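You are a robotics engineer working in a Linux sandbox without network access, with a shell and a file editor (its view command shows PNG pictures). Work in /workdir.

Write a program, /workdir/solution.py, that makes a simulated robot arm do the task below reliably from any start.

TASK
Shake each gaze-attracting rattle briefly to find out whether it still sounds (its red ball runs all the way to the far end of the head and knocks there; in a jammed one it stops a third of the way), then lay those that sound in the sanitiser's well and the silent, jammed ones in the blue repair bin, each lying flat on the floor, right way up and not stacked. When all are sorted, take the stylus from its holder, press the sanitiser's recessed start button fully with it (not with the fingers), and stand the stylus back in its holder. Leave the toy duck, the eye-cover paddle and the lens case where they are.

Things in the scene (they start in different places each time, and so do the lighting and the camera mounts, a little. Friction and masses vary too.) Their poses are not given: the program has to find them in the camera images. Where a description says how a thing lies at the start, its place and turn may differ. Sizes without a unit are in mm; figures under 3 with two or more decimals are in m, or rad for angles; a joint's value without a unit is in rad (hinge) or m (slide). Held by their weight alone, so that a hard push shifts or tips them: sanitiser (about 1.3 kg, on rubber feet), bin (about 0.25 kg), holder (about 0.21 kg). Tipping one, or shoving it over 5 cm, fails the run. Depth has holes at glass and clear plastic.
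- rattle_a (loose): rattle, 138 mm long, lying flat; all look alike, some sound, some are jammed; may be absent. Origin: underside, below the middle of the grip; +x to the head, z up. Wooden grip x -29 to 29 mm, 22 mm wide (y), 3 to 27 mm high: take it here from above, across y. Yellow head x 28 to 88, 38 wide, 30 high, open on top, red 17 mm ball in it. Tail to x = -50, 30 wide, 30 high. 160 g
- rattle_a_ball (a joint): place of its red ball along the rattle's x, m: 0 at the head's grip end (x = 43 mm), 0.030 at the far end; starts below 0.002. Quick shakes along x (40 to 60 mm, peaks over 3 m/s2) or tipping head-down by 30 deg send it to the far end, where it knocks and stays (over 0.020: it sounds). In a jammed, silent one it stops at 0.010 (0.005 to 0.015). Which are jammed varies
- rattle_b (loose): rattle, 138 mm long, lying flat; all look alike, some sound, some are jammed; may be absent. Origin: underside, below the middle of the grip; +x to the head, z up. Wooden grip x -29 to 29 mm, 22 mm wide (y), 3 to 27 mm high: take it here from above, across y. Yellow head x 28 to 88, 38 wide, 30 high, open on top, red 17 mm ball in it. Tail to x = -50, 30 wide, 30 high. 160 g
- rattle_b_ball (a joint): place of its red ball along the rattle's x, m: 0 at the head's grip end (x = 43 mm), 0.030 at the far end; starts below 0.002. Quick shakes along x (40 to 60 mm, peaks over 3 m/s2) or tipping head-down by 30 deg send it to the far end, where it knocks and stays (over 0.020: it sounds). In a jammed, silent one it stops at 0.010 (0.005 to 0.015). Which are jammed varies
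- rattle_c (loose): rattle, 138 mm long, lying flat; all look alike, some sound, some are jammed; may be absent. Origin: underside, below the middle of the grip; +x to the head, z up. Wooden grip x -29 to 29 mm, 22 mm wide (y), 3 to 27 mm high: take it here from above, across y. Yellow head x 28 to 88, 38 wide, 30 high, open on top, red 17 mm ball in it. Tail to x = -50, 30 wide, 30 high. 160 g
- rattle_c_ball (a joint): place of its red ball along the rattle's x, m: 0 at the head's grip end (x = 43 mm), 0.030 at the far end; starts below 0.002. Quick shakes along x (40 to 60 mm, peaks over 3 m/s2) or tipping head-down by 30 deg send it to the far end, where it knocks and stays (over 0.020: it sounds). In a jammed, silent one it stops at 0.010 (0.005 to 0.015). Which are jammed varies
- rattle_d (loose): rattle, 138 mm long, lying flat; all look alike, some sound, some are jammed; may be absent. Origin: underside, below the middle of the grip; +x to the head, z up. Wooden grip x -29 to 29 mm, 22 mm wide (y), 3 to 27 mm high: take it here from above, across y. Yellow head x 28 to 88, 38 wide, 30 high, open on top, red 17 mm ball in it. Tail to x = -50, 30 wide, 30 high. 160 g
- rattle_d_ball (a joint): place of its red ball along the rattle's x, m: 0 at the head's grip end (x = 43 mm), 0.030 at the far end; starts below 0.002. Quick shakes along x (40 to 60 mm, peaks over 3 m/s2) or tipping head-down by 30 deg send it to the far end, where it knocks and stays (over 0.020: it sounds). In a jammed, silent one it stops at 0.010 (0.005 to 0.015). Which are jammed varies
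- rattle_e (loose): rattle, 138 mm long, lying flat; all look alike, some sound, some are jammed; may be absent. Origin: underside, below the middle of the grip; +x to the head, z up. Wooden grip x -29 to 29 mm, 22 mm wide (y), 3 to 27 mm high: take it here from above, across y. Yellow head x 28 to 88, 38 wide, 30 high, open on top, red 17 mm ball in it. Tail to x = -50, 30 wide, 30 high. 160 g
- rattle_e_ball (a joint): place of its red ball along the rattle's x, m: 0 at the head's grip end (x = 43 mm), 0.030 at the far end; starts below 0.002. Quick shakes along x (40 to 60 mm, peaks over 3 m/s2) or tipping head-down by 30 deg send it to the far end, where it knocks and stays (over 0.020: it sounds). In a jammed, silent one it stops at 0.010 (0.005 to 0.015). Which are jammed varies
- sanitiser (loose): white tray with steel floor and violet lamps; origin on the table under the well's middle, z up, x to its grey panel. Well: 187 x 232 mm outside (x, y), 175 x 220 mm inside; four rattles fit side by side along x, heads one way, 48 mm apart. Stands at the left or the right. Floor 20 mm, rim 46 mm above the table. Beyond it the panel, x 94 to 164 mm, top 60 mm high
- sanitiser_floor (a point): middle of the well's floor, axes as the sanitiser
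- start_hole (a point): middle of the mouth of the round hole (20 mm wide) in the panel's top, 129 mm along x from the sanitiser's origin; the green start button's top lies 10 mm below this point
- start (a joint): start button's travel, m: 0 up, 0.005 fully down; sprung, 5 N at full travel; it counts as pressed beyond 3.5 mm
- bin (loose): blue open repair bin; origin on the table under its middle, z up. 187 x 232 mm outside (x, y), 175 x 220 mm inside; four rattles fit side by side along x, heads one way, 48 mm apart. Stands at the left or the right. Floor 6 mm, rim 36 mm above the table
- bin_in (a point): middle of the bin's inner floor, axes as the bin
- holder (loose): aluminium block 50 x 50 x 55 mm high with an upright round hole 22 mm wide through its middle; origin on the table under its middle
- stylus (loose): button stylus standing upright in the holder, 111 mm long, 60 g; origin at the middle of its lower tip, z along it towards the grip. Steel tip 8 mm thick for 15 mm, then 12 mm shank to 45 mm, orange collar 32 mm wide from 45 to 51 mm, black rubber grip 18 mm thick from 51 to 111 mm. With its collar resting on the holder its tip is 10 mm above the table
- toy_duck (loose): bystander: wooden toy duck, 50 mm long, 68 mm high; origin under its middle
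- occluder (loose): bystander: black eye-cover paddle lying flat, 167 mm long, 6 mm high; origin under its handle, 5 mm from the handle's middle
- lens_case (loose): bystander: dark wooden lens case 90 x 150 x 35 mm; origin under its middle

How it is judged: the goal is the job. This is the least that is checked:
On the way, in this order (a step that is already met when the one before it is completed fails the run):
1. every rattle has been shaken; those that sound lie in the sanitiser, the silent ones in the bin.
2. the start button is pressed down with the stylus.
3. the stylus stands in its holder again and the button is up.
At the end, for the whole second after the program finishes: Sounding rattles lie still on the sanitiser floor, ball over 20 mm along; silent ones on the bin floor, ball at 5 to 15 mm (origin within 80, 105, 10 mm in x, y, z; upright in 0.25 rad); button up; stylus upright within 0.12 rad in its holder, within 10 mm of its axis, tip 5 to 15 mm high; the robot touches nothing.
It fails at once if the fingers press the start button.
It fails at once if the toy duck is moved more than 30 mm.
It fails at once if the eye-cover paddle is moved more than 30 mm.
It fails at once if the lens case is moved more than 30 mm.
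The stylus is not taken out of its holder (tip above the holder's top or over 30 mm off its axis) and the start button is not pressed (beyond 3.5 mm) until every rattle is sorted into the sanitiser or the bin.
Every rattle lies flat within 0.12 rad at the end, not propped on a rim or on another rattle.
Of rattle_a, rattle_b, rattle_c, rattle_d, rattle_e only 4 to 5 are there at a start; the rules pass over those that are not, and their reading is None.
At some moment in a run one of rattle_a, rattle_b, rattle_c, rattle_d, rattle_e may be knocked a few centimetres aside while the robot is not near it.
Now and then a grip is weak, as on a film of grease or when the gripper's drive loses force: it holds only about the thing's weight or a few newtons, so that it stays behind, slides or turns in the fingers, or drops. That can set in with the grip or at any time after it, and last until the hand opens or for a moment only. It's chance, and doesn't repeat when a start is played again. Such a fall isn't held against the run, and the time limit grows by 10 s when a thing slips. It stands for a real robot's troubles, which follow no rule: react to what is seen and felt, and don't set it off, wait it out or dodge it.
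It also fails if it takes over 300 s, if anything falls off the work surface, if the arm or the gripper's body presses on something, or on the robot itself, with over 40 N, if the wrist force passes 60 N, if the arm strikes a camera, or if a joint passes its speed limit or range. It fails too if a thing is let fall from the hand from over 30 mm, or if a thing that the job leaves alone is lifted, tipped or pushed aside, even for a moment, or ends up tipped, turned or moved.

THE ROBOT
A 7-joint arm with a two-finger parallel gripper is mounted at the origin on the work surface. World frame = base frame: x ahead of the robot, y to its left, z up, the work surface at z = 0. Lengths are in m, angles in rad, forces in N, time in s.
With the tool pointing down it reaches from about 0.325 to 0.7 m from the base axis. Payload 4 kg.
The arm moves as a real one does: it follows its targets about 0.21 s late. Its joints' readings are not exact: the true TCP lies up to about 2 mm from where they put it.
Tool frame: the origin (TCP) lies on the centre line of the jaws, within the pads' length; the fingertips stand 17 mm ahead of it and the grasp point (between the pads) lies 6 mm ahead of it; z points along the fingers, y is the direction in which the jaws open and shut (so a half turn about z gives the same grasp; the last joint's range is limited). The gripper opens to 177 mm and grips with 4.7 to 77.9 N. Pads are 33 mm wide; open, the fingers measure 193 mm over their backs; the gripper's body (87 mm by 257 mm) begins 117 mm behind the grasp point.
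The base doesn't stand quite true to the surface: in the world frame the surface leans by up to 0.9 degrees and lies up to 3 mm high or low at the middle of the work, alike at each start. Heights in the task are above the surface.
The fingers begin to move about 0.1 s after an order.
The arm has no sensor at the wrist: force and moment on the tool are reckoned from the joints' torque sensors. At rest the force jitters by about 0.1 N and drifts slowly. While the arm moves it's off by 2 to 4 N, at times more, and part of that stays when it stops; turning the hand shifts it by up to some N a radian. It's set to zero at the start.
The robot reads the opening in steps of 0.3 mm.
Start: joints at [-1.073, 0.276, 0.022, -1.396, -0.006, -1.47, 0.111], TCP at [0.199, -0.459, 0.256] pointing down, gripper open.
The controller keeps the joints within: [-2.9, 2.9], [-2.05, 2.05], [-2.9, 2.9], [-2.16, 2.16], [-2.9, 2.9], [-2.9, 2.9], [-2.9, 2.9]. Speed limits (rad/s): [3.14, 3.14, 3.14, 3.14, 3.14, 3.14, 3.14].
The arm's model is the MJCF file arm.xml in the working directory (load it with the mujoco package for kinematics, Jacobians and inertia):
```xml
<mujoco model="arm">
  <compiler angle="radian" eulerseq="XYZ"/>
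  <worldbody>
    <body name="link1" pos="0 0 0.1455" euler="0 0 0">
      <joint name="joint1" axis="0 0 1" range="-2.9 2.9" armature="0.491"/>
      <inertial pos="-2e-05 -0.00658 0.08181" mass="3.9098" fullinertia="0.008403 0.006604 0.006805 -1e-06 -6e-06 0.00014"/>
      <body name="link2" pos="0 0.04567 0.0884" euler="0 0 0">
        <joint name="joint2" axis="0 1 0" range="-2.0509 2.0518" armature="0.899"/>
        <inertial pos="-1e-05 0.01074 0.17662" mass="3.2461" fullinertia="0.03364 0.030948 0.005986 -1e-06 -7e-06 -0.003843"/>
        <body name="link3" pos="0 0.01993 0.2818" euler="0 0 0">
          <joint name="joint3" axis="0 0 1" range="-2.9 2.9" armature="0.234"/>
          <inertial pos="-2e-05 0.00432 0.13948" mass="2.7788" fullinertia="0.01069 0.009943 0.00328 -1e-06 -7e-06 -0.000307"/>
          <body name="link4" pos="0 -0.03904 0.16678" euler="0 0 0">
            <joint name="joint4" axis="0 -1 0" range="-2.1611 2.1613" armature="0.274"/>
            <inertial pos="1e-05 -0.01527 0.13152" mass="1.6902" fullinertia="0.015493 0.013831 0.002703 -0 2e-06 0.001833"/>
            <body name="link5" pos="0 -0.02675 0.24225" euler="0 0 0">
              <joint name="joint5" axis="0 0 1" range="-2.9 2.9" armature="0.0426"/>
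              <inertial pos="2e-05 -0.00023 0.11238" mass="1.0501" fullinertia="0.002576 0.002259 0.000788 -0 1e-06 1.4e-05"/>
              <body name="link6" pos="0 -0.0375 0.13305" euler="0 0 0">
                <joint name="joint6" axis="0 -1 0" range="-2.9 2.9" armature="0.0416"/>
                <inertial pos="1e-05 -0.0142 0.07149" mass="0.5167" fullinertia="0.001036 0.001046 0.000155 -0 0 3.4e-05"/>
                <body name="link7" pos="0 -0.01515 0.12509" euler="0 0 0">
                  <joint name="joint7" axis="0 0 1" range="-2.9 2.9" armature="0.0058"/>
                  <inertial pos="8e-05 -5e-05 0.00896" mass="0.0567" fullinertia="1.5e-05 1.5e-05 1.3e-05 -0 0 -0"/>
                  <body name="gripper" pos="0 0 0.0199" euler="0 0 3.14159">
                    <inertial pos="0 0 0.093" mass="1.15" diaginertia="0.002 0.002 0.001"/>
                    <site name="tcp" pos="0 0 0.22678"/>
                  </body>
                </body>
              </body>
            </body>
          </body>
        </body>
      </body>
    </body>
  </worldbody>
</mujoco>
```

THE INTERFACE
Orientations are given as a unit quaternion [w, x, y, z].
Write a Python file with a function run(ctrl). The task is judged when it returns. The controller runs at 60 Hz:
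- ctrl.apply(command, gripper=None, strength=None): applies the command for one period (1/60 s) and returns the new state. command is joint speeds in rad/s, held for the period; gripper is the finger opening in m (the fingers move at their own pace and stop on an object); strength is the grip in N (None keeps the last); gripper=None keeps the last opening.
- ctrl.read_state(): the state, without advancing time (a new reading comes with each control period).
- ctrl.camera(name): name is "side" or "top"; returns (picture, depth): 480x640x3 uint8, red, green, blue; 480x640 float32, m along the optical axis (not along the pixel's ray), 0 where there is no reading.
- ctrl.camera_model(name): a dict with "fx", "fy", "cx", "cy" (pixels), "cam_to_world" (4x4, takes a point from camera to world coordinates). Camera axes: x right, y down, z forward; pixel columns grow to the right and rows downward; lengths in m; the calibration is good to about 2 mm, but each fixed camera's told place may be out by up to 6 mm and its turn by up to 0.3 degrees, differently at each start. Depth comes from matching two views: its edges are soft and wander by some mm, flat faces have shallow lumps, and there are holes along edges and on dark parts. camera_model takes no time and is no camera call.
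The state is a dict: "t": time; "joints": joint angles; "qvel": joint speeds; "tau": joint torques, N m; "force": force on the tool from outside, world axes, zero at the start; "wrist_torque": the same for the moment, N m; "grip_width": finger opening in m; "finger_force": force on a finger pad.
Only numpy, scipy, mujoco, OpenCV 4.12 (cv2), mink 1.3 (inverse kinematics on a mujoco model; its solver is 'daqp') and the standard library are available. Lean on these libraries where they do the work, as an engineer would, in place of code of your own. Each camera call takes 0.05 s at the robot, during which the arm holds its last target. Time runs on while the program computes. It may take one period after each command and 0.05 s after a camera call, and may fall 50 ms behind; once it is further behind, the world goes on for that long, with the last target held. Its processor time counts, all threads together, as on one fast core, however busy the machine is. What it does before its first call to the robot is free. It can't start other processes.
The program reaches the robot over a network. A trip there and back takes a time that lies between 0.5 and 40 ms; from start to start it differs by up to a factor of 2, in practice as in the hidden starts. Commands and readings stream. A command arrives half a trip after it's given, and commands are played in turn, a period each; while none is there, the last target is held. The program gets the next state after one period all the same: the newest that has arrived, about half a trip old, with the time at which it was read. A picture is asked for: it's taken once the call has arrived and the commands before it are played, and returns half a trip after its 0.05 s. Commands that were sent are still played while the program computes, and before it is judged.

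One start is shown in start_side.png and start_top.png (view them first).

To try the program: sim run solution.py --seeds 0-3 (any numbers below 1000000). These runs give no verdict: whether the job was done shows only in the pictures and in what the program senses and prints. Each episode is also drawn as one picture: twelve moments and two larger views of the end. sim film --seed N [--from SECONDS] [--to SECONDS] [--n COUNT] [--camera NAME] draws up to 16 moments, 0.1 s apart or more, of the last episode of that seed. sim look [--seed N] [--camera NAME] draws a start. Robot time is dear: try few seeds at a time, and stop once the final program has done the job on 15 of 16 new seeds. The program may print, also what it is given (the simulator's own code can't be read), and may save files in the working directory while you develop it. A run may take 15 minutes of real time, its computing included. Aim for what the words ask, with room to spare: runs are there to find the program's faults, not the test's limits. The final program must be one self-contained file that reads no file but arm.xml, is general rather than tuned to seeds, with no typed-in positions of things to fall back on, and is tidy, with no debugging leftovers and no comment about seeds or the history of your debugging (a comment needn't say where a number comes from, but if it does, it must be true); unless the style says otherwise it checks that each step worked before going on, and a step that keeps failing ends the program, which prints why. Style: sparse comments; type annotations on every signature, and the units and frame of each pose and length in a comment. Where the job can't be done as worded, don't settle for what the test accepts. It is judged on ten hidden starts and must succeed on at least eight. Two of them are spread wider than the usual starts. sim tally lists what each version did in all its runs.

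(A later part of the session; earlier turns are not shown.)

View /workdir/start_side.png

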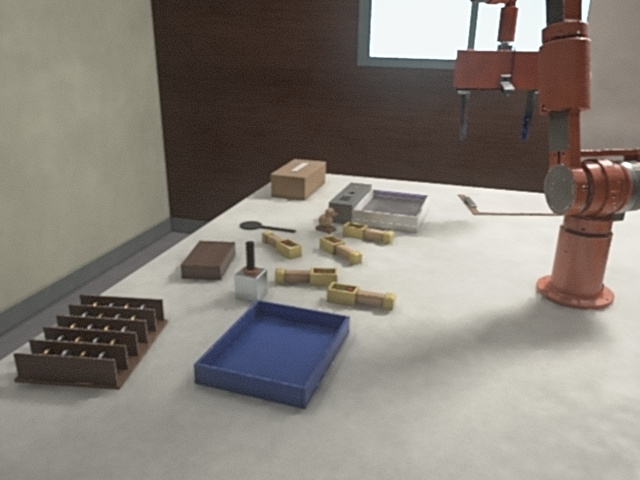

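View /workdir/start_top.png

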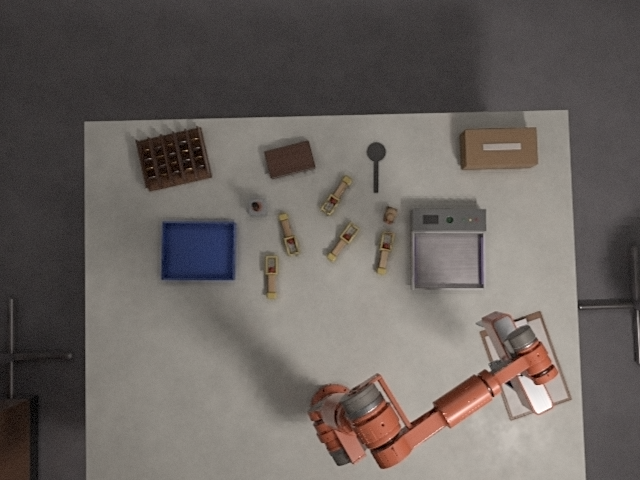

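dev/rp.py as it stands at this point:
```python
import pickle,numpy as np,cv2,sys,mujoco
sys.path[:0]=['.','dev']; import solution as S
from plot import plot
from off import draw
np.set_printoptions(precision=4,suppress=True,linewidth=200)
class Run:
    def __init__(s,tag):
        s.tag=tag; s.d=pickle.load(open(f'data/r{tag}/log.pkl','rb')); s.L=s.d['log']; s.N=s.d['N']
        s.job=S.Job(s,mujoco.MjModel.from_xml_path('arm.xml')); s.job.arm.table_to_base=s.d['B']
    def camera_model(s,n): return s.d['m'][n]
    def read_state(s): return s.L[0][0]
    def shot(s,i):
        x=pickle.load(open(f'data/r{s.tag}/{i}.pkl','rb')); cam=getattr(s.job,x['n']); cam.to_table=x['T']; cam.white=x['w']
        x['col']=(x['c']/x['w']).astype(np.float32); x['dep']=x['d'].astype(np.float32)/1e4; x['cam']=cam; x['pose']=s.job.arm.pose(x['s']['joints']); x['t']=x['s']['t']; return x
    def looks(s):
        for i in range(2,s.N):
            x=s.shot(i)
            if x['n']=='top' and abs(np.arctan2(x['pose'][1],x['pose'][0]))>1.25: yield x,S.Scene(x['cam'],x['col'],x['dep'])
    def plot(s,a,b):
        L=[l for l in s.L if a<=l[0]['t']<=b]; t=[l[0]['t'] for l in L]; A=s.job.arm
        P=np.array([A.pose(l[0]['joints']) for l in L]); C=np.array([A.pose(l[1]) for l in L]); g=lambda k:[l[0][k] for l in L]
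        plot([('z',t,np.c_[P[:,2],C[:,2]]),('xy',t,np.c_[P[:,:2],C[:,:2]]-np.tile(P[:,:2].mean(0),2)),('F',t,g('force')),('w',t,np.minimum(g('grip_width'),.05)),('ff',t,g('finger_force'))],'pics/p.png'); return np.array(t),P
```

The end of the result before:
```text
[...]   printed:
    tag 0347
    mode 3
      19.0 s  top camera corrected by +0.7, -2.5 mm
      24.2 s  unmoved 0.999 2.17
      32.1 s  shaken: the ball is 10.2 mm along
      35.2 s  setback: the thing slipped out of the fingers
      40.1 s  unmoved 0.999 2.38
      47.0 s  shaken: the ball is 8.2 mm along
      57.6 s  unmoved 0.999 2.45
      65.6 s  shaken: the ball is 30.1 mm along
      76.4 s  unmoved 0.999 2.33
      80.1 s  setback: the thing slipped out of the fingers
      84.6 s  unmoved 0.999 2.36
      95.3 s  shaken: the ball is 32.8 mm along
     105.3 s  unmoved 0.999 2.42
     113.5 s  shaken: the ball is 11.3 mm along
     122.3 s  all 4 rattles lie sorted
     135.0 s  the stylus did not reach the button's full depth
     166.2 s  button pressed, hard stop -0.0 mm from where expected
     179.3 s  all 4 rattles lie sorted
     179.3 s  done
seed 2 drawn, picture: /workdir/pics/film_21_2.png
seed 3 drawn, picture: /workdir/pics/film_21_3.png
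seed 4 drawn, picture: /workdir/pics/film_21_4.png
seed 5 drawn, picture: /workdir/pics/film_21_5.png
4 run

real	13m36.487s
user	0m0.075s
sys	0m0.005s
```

```bash
cd /workdir; wc -l solution.py; grep -c "def " solution.py; grep -o "def [a-z_]*" solution.py | sort | uniq -d; cat > dev/an.py <<'E'
from rp import *
o=[]
for tag in sys.argv[1:]:
  r=Run(tag); L=list(r.looks()); print('==',tag); prev=[]
  for x,sc in L:
    r.job.find_trays(sc); rs=sc.find_rattles(list(r.job.trays.values()))
    new=[q for q in rs if not any(np.abs(q.flat-p.flat)[:2].max()<.0015 for p in prev)]
    if prev and new: print(round(x['t']),len(rs),[(q.flat.round(3).tolist(),q.ball and round(q.ball*1e3),q.tray and q.tray.name[:3],'PROP'*q.propped) for q in new])
    prev=rs
  a,b=L[0][1],L[-1][1]; print('trays moved',(a.find_bin().flat-b.find_bin().flat)*1e3,a.find_sanitiser() and b.find_sanitiser() and (a.find_sanitiser()[1]-b.find_sanitiser()[1])*1e3,b.stylus_in_holder() is not None and (a.stylus_in_holder()-b.stylus_in_holder())*1e3)
  ff=np.array([l[0]['finger_force'] for l in r.L]); t=np.array([l[0]['t'] for l in r.L]); w=np.array([l[0]['grip_width'] for l in r.L])
  k=(ff>.5)&(ff<30); k=k&np.roll(k,3)&np.roll(k,6); print('weak at',np.unique(t[k].round()))
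  A=draw(a,[],[],[]); B=draw(b,rs,r.job.trays.values(),[]); D=np.clip(128+2*(draw(b,[],[],[]).astype(int)-A),0,255).astype(np.uint8)
  o.append(cv2.resize(np.hstack([A,B,D]),None,fx=.5,fy=.5,interpolation=cv2.INTER_AREA))
cv2.imwrite('pics/o.png',np.vstack(o))
E
python dev/an.py 1817 4847 1445 0347; python -c "
import sys; sys.path.insert(0,'dev')
from rp import *
Run('1817').plot(127,157)"
```

View /workdir/pics/o.png

View /workdir/pics/p.png

```text
1123 solution.py
101
def __init__
== 1817
Traceback (most recent call last):
  File "/workdir/dev/an.py", line 8, in <module>
    if prev and new: print(round(x['t']),len(rs),[(q.flat.round(3).tolist(),q.ball and round(q.ball*1e3),q.tray and q.tray.name[:3],'PROP'*q.propped) for q in new])
                                                                                                                                    ~~~~~~^~~~~~~~~~
TypeError: can't multiply sequence by non-int of type 'numpy.bool'
```

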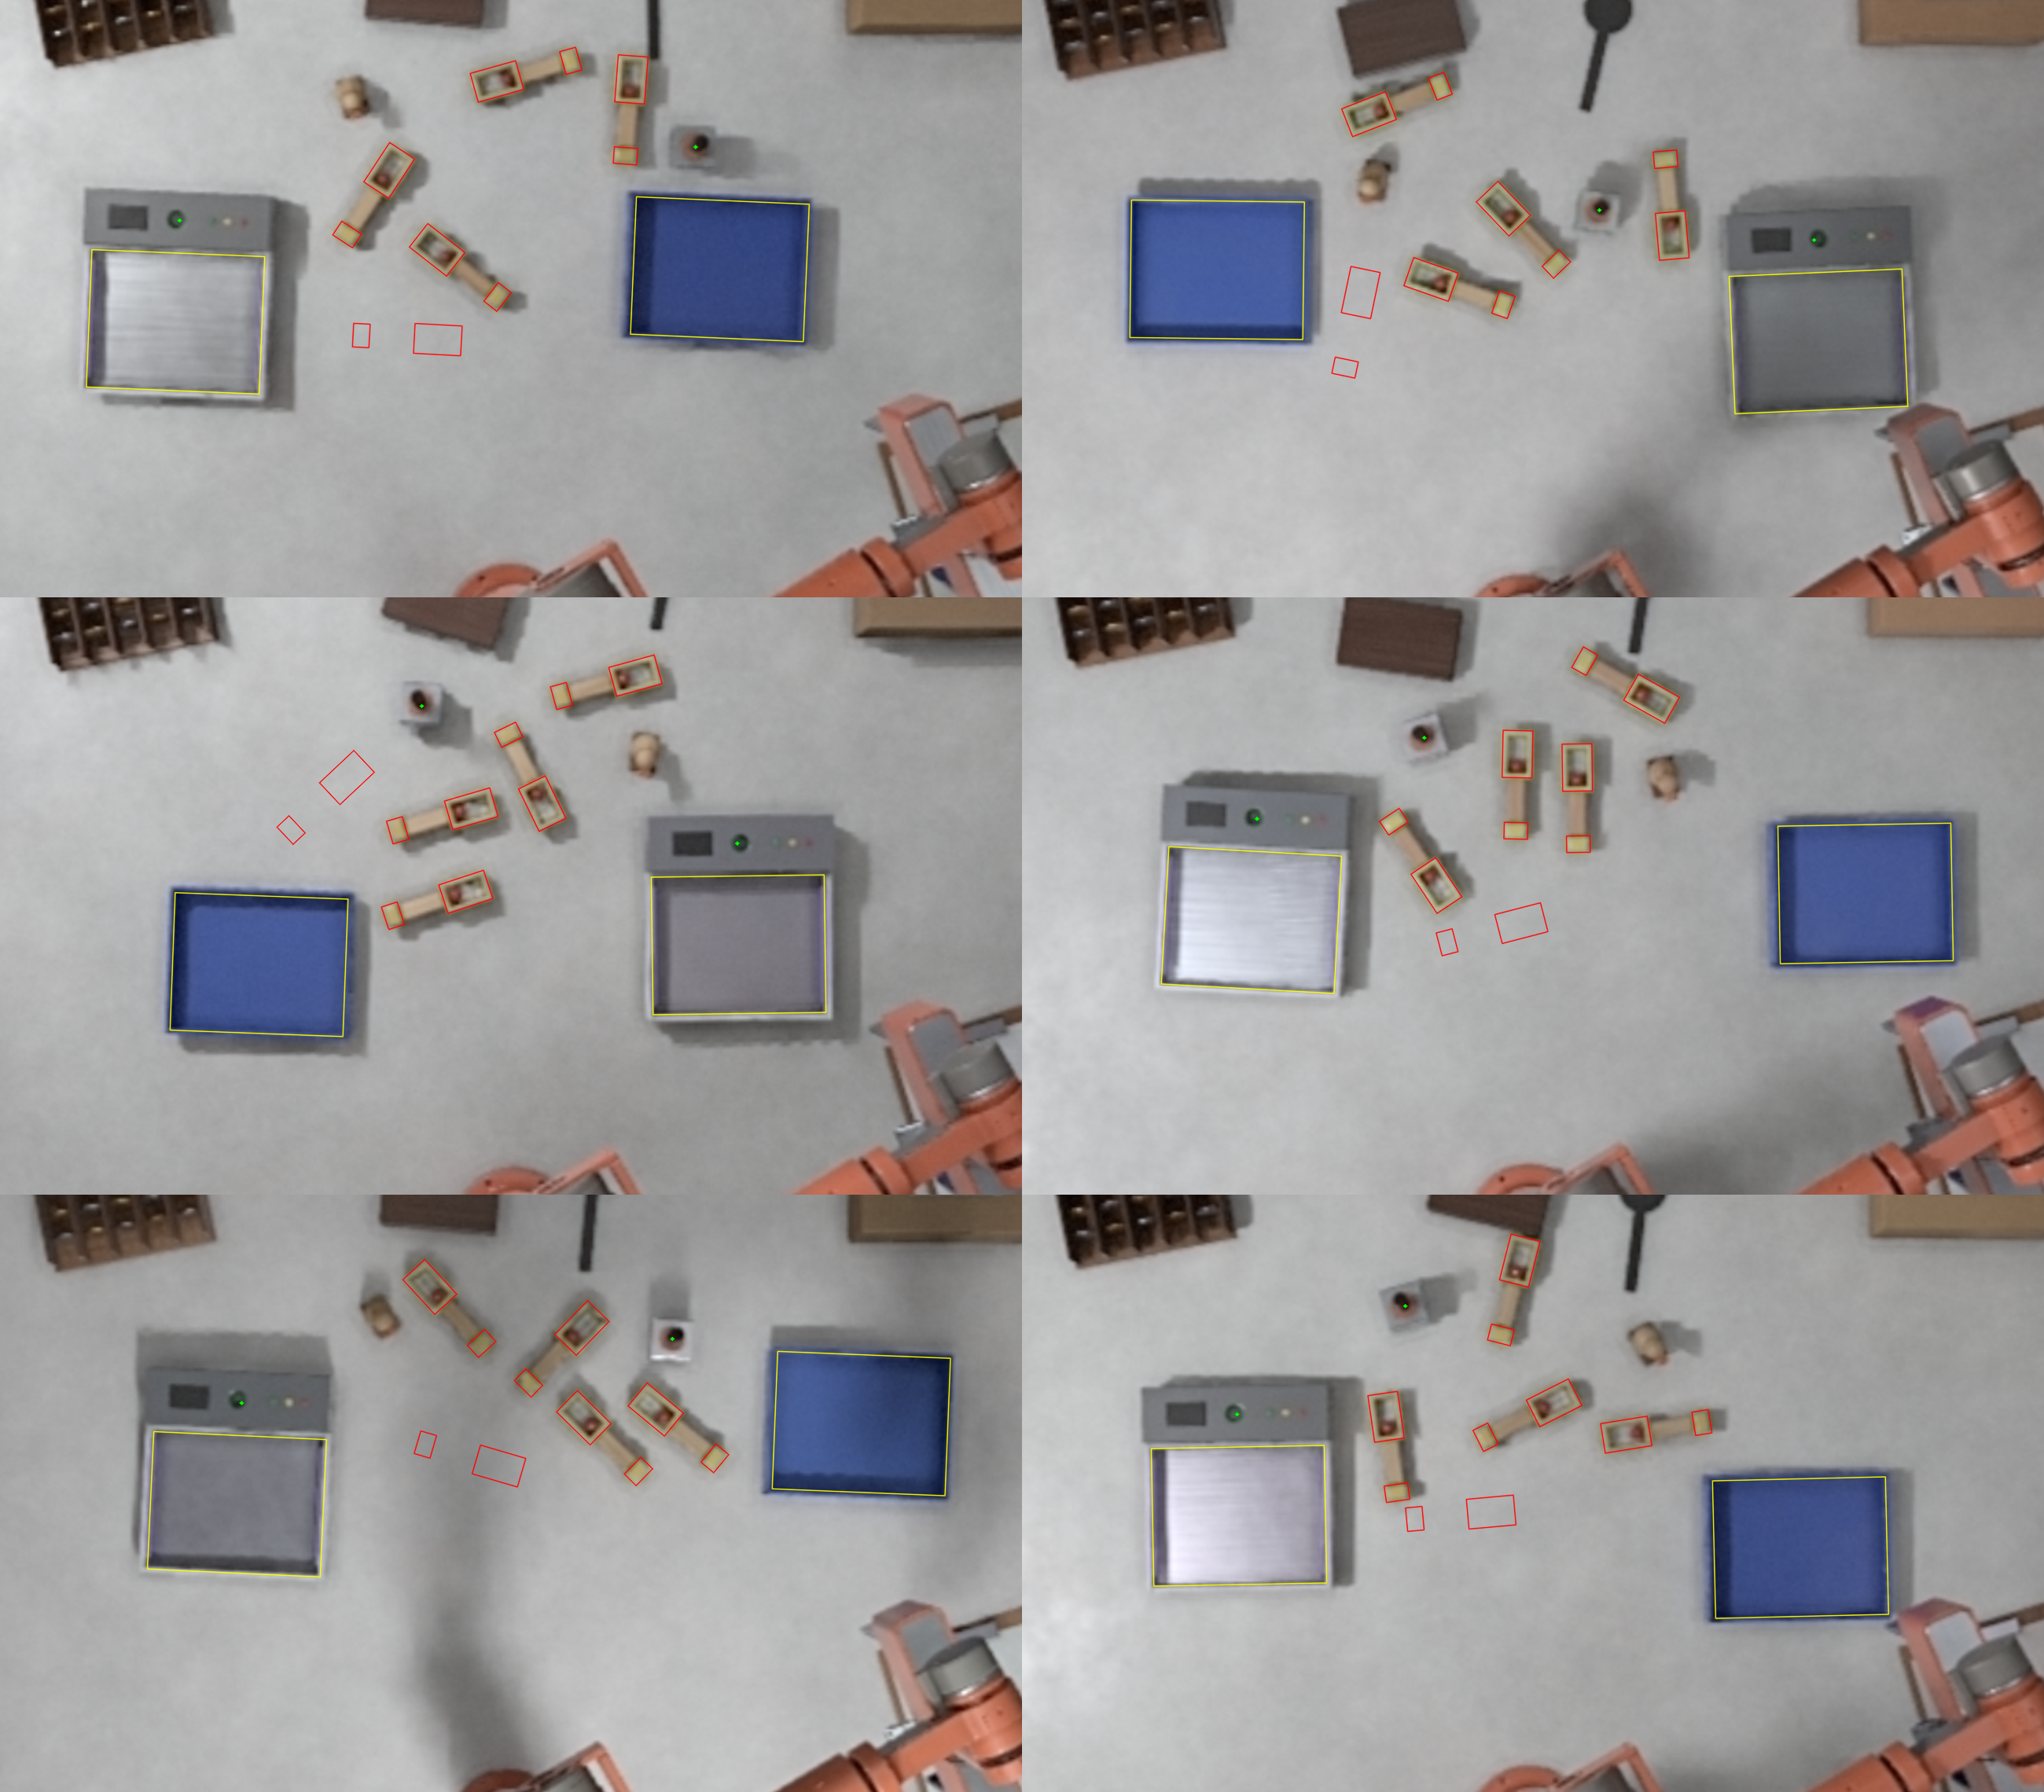

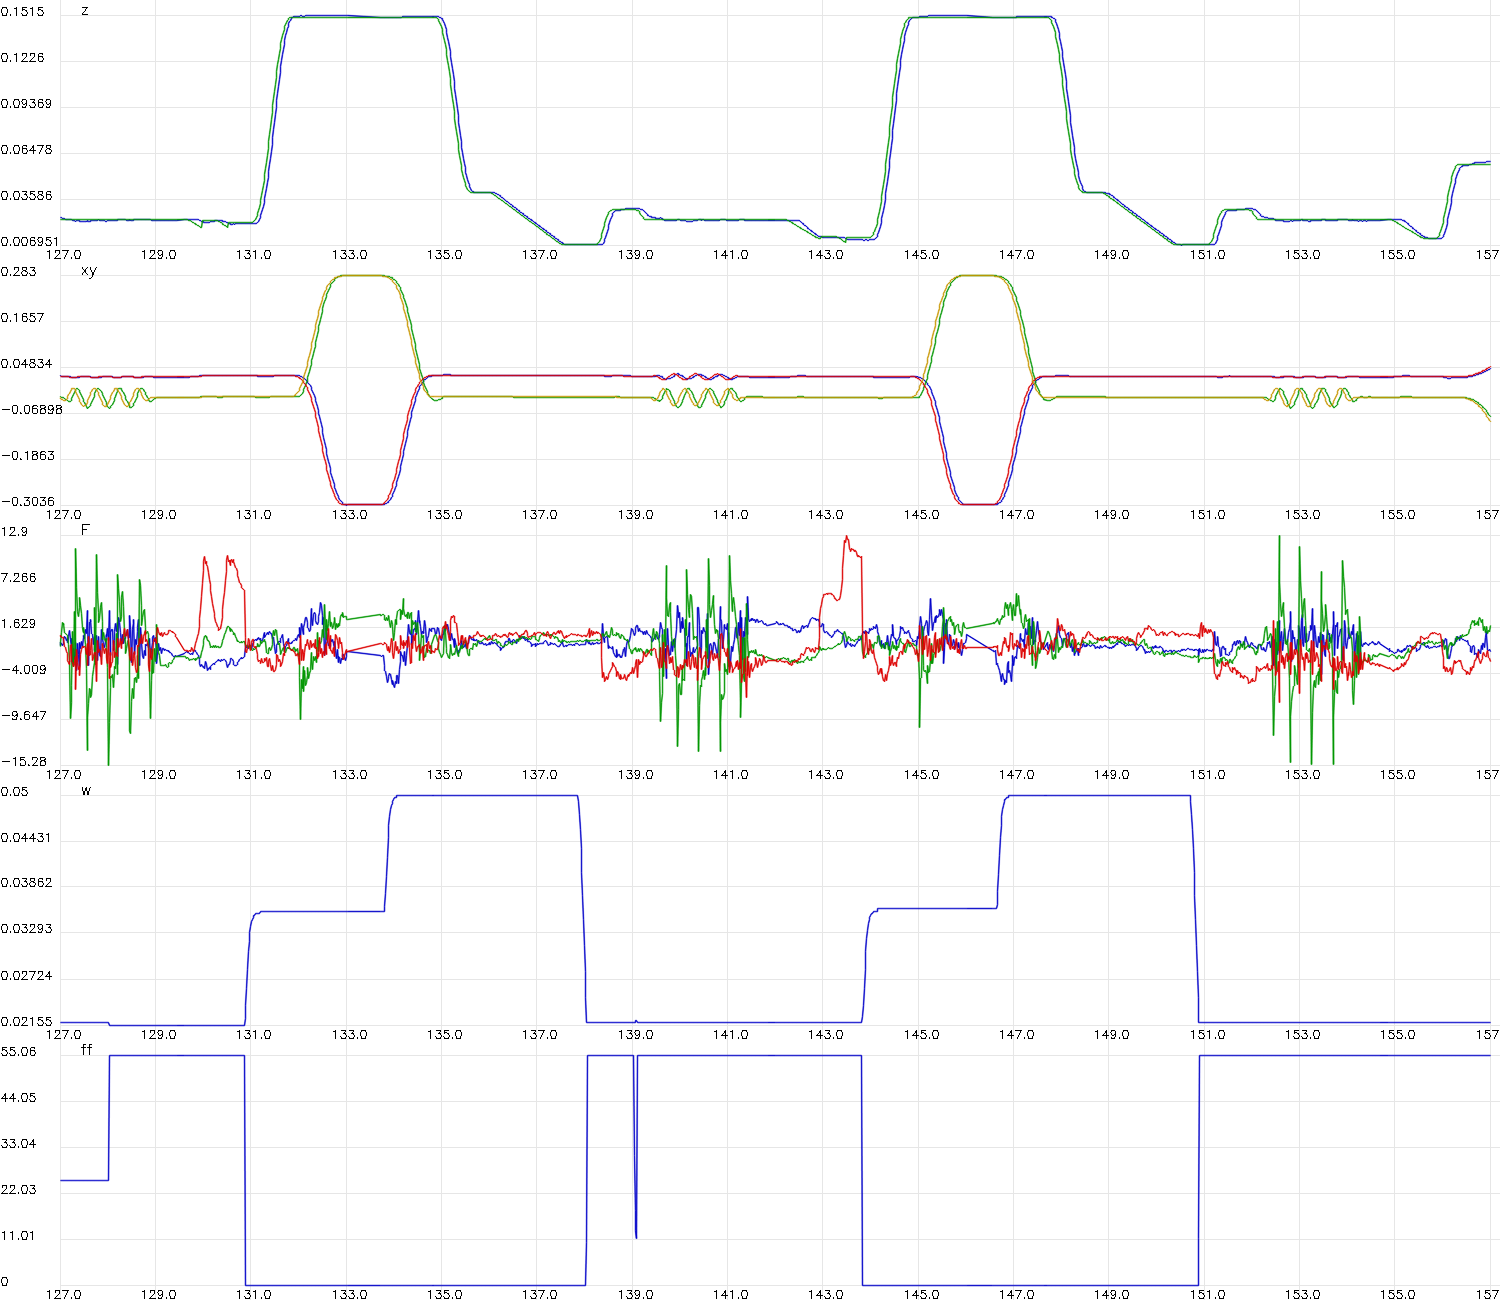

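```bash
cd /workdir; sed -i "s/'PROP'\*q.propped/'PROP'*bool(q.propped)/" dev/an.py; python dev/an.py 1817 4847 1445 0347
```

View /workdir/pics/o.png

```text
== 1817
48 4 [([0.145, 0.396, 1.245], None, None, '')]
74 4 [([0.418, 0.061, 0.19], None, None, ''), ([0.628, -0.126, -0.211], 2, None, '')]
97 4 [([0.416, 0.064, 0.165], None, None, '')]
120 4 [([0.421, -0.026, -0.037], 10, None, '')]
133 4 [([0.424, 0.111, -1.488], 10, None, '')]
146 4 [([0.422, 0.11, -1.239], 10, None, '')]
163 4 [([0.44, -0.244, -0.039], 10, 'bin', '')]
181 4 [([0.373, 0.449, -0.027], 29, 'san', '')]
200 4 [([0.438, -0.289, -0.029], 10, 'bin', '')]
221 4 [([0.371, 0.402, -0.022], 30, 'san', '')]
trays moved [ 0.0302 -0.0596 -0.2854] [ 0.4064 -0.5182] [0.8921 2.0662]
weak at [  7. 126. 127. 128.]
== 4847
39 4 [([0.311, 0.395, -0.389], 11, 'bin', '')]
56 4 [([0.322, 0.301, -0.023], 10, 'bin', '')]
75 4 [([0.347, -0.261, 0.013], 30, 'san', '')]
94 4 [([0.346, -0.308, 0.001], 30, 'san', '')]
trays moved [-0.0983  0.222  -0.2525] [ 0.0422 -0.2014] [-0.8587  0.3805]
weak at [  7. 109. 110.]
== 1445
39 4 [([0.427, 0.016, -1.688], 10, None, '')]
58 4 [([0.501, -0.422, -0.034], 9, 'bin', '')]
77 4 [([0.403, 0.37, -0.04], 31, 'san', '')]
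96 4 [([0.502, -0.469, -0.02], 8, 'bin', '')]
116 4 [([0.399, 0.323, -0.032], 31, 'san', '')]
130 4 [([0.403, 0.368, -0.066], 30, 'san', '')]
trays moved [-0.739  -0.065  -0.1903] [-1.8979 -0.1761] [-3.3171  2.6218]
weak at [  6.   7. 128. 129.]
== 0347
37 4 [([0.417, 0.061, -1.548], 9, None, '')]
56 4 [([0.339, -0.32, 0.027], 10, 'bin', '')]
73 4 [([0.348, -0.347, 0.2], 10, 'bin', ''), ([0.383, 0.392, 0.042], 29, 'san', '')]
83 4 [([0.509, -0.179, 1.727], 1, None, '')]
103 4 [([0.385, 0.345, 0.037], 29, 'san', '')]
122 4 [([0.339, -0.271, 0.018], 10, 'bin', '')]
trays moved [0.0777 0.1818 1.3396] [ 0.2708 -0.0921] [-1.3914  4.9172]
weak at [ 6.  7. 80.]
```

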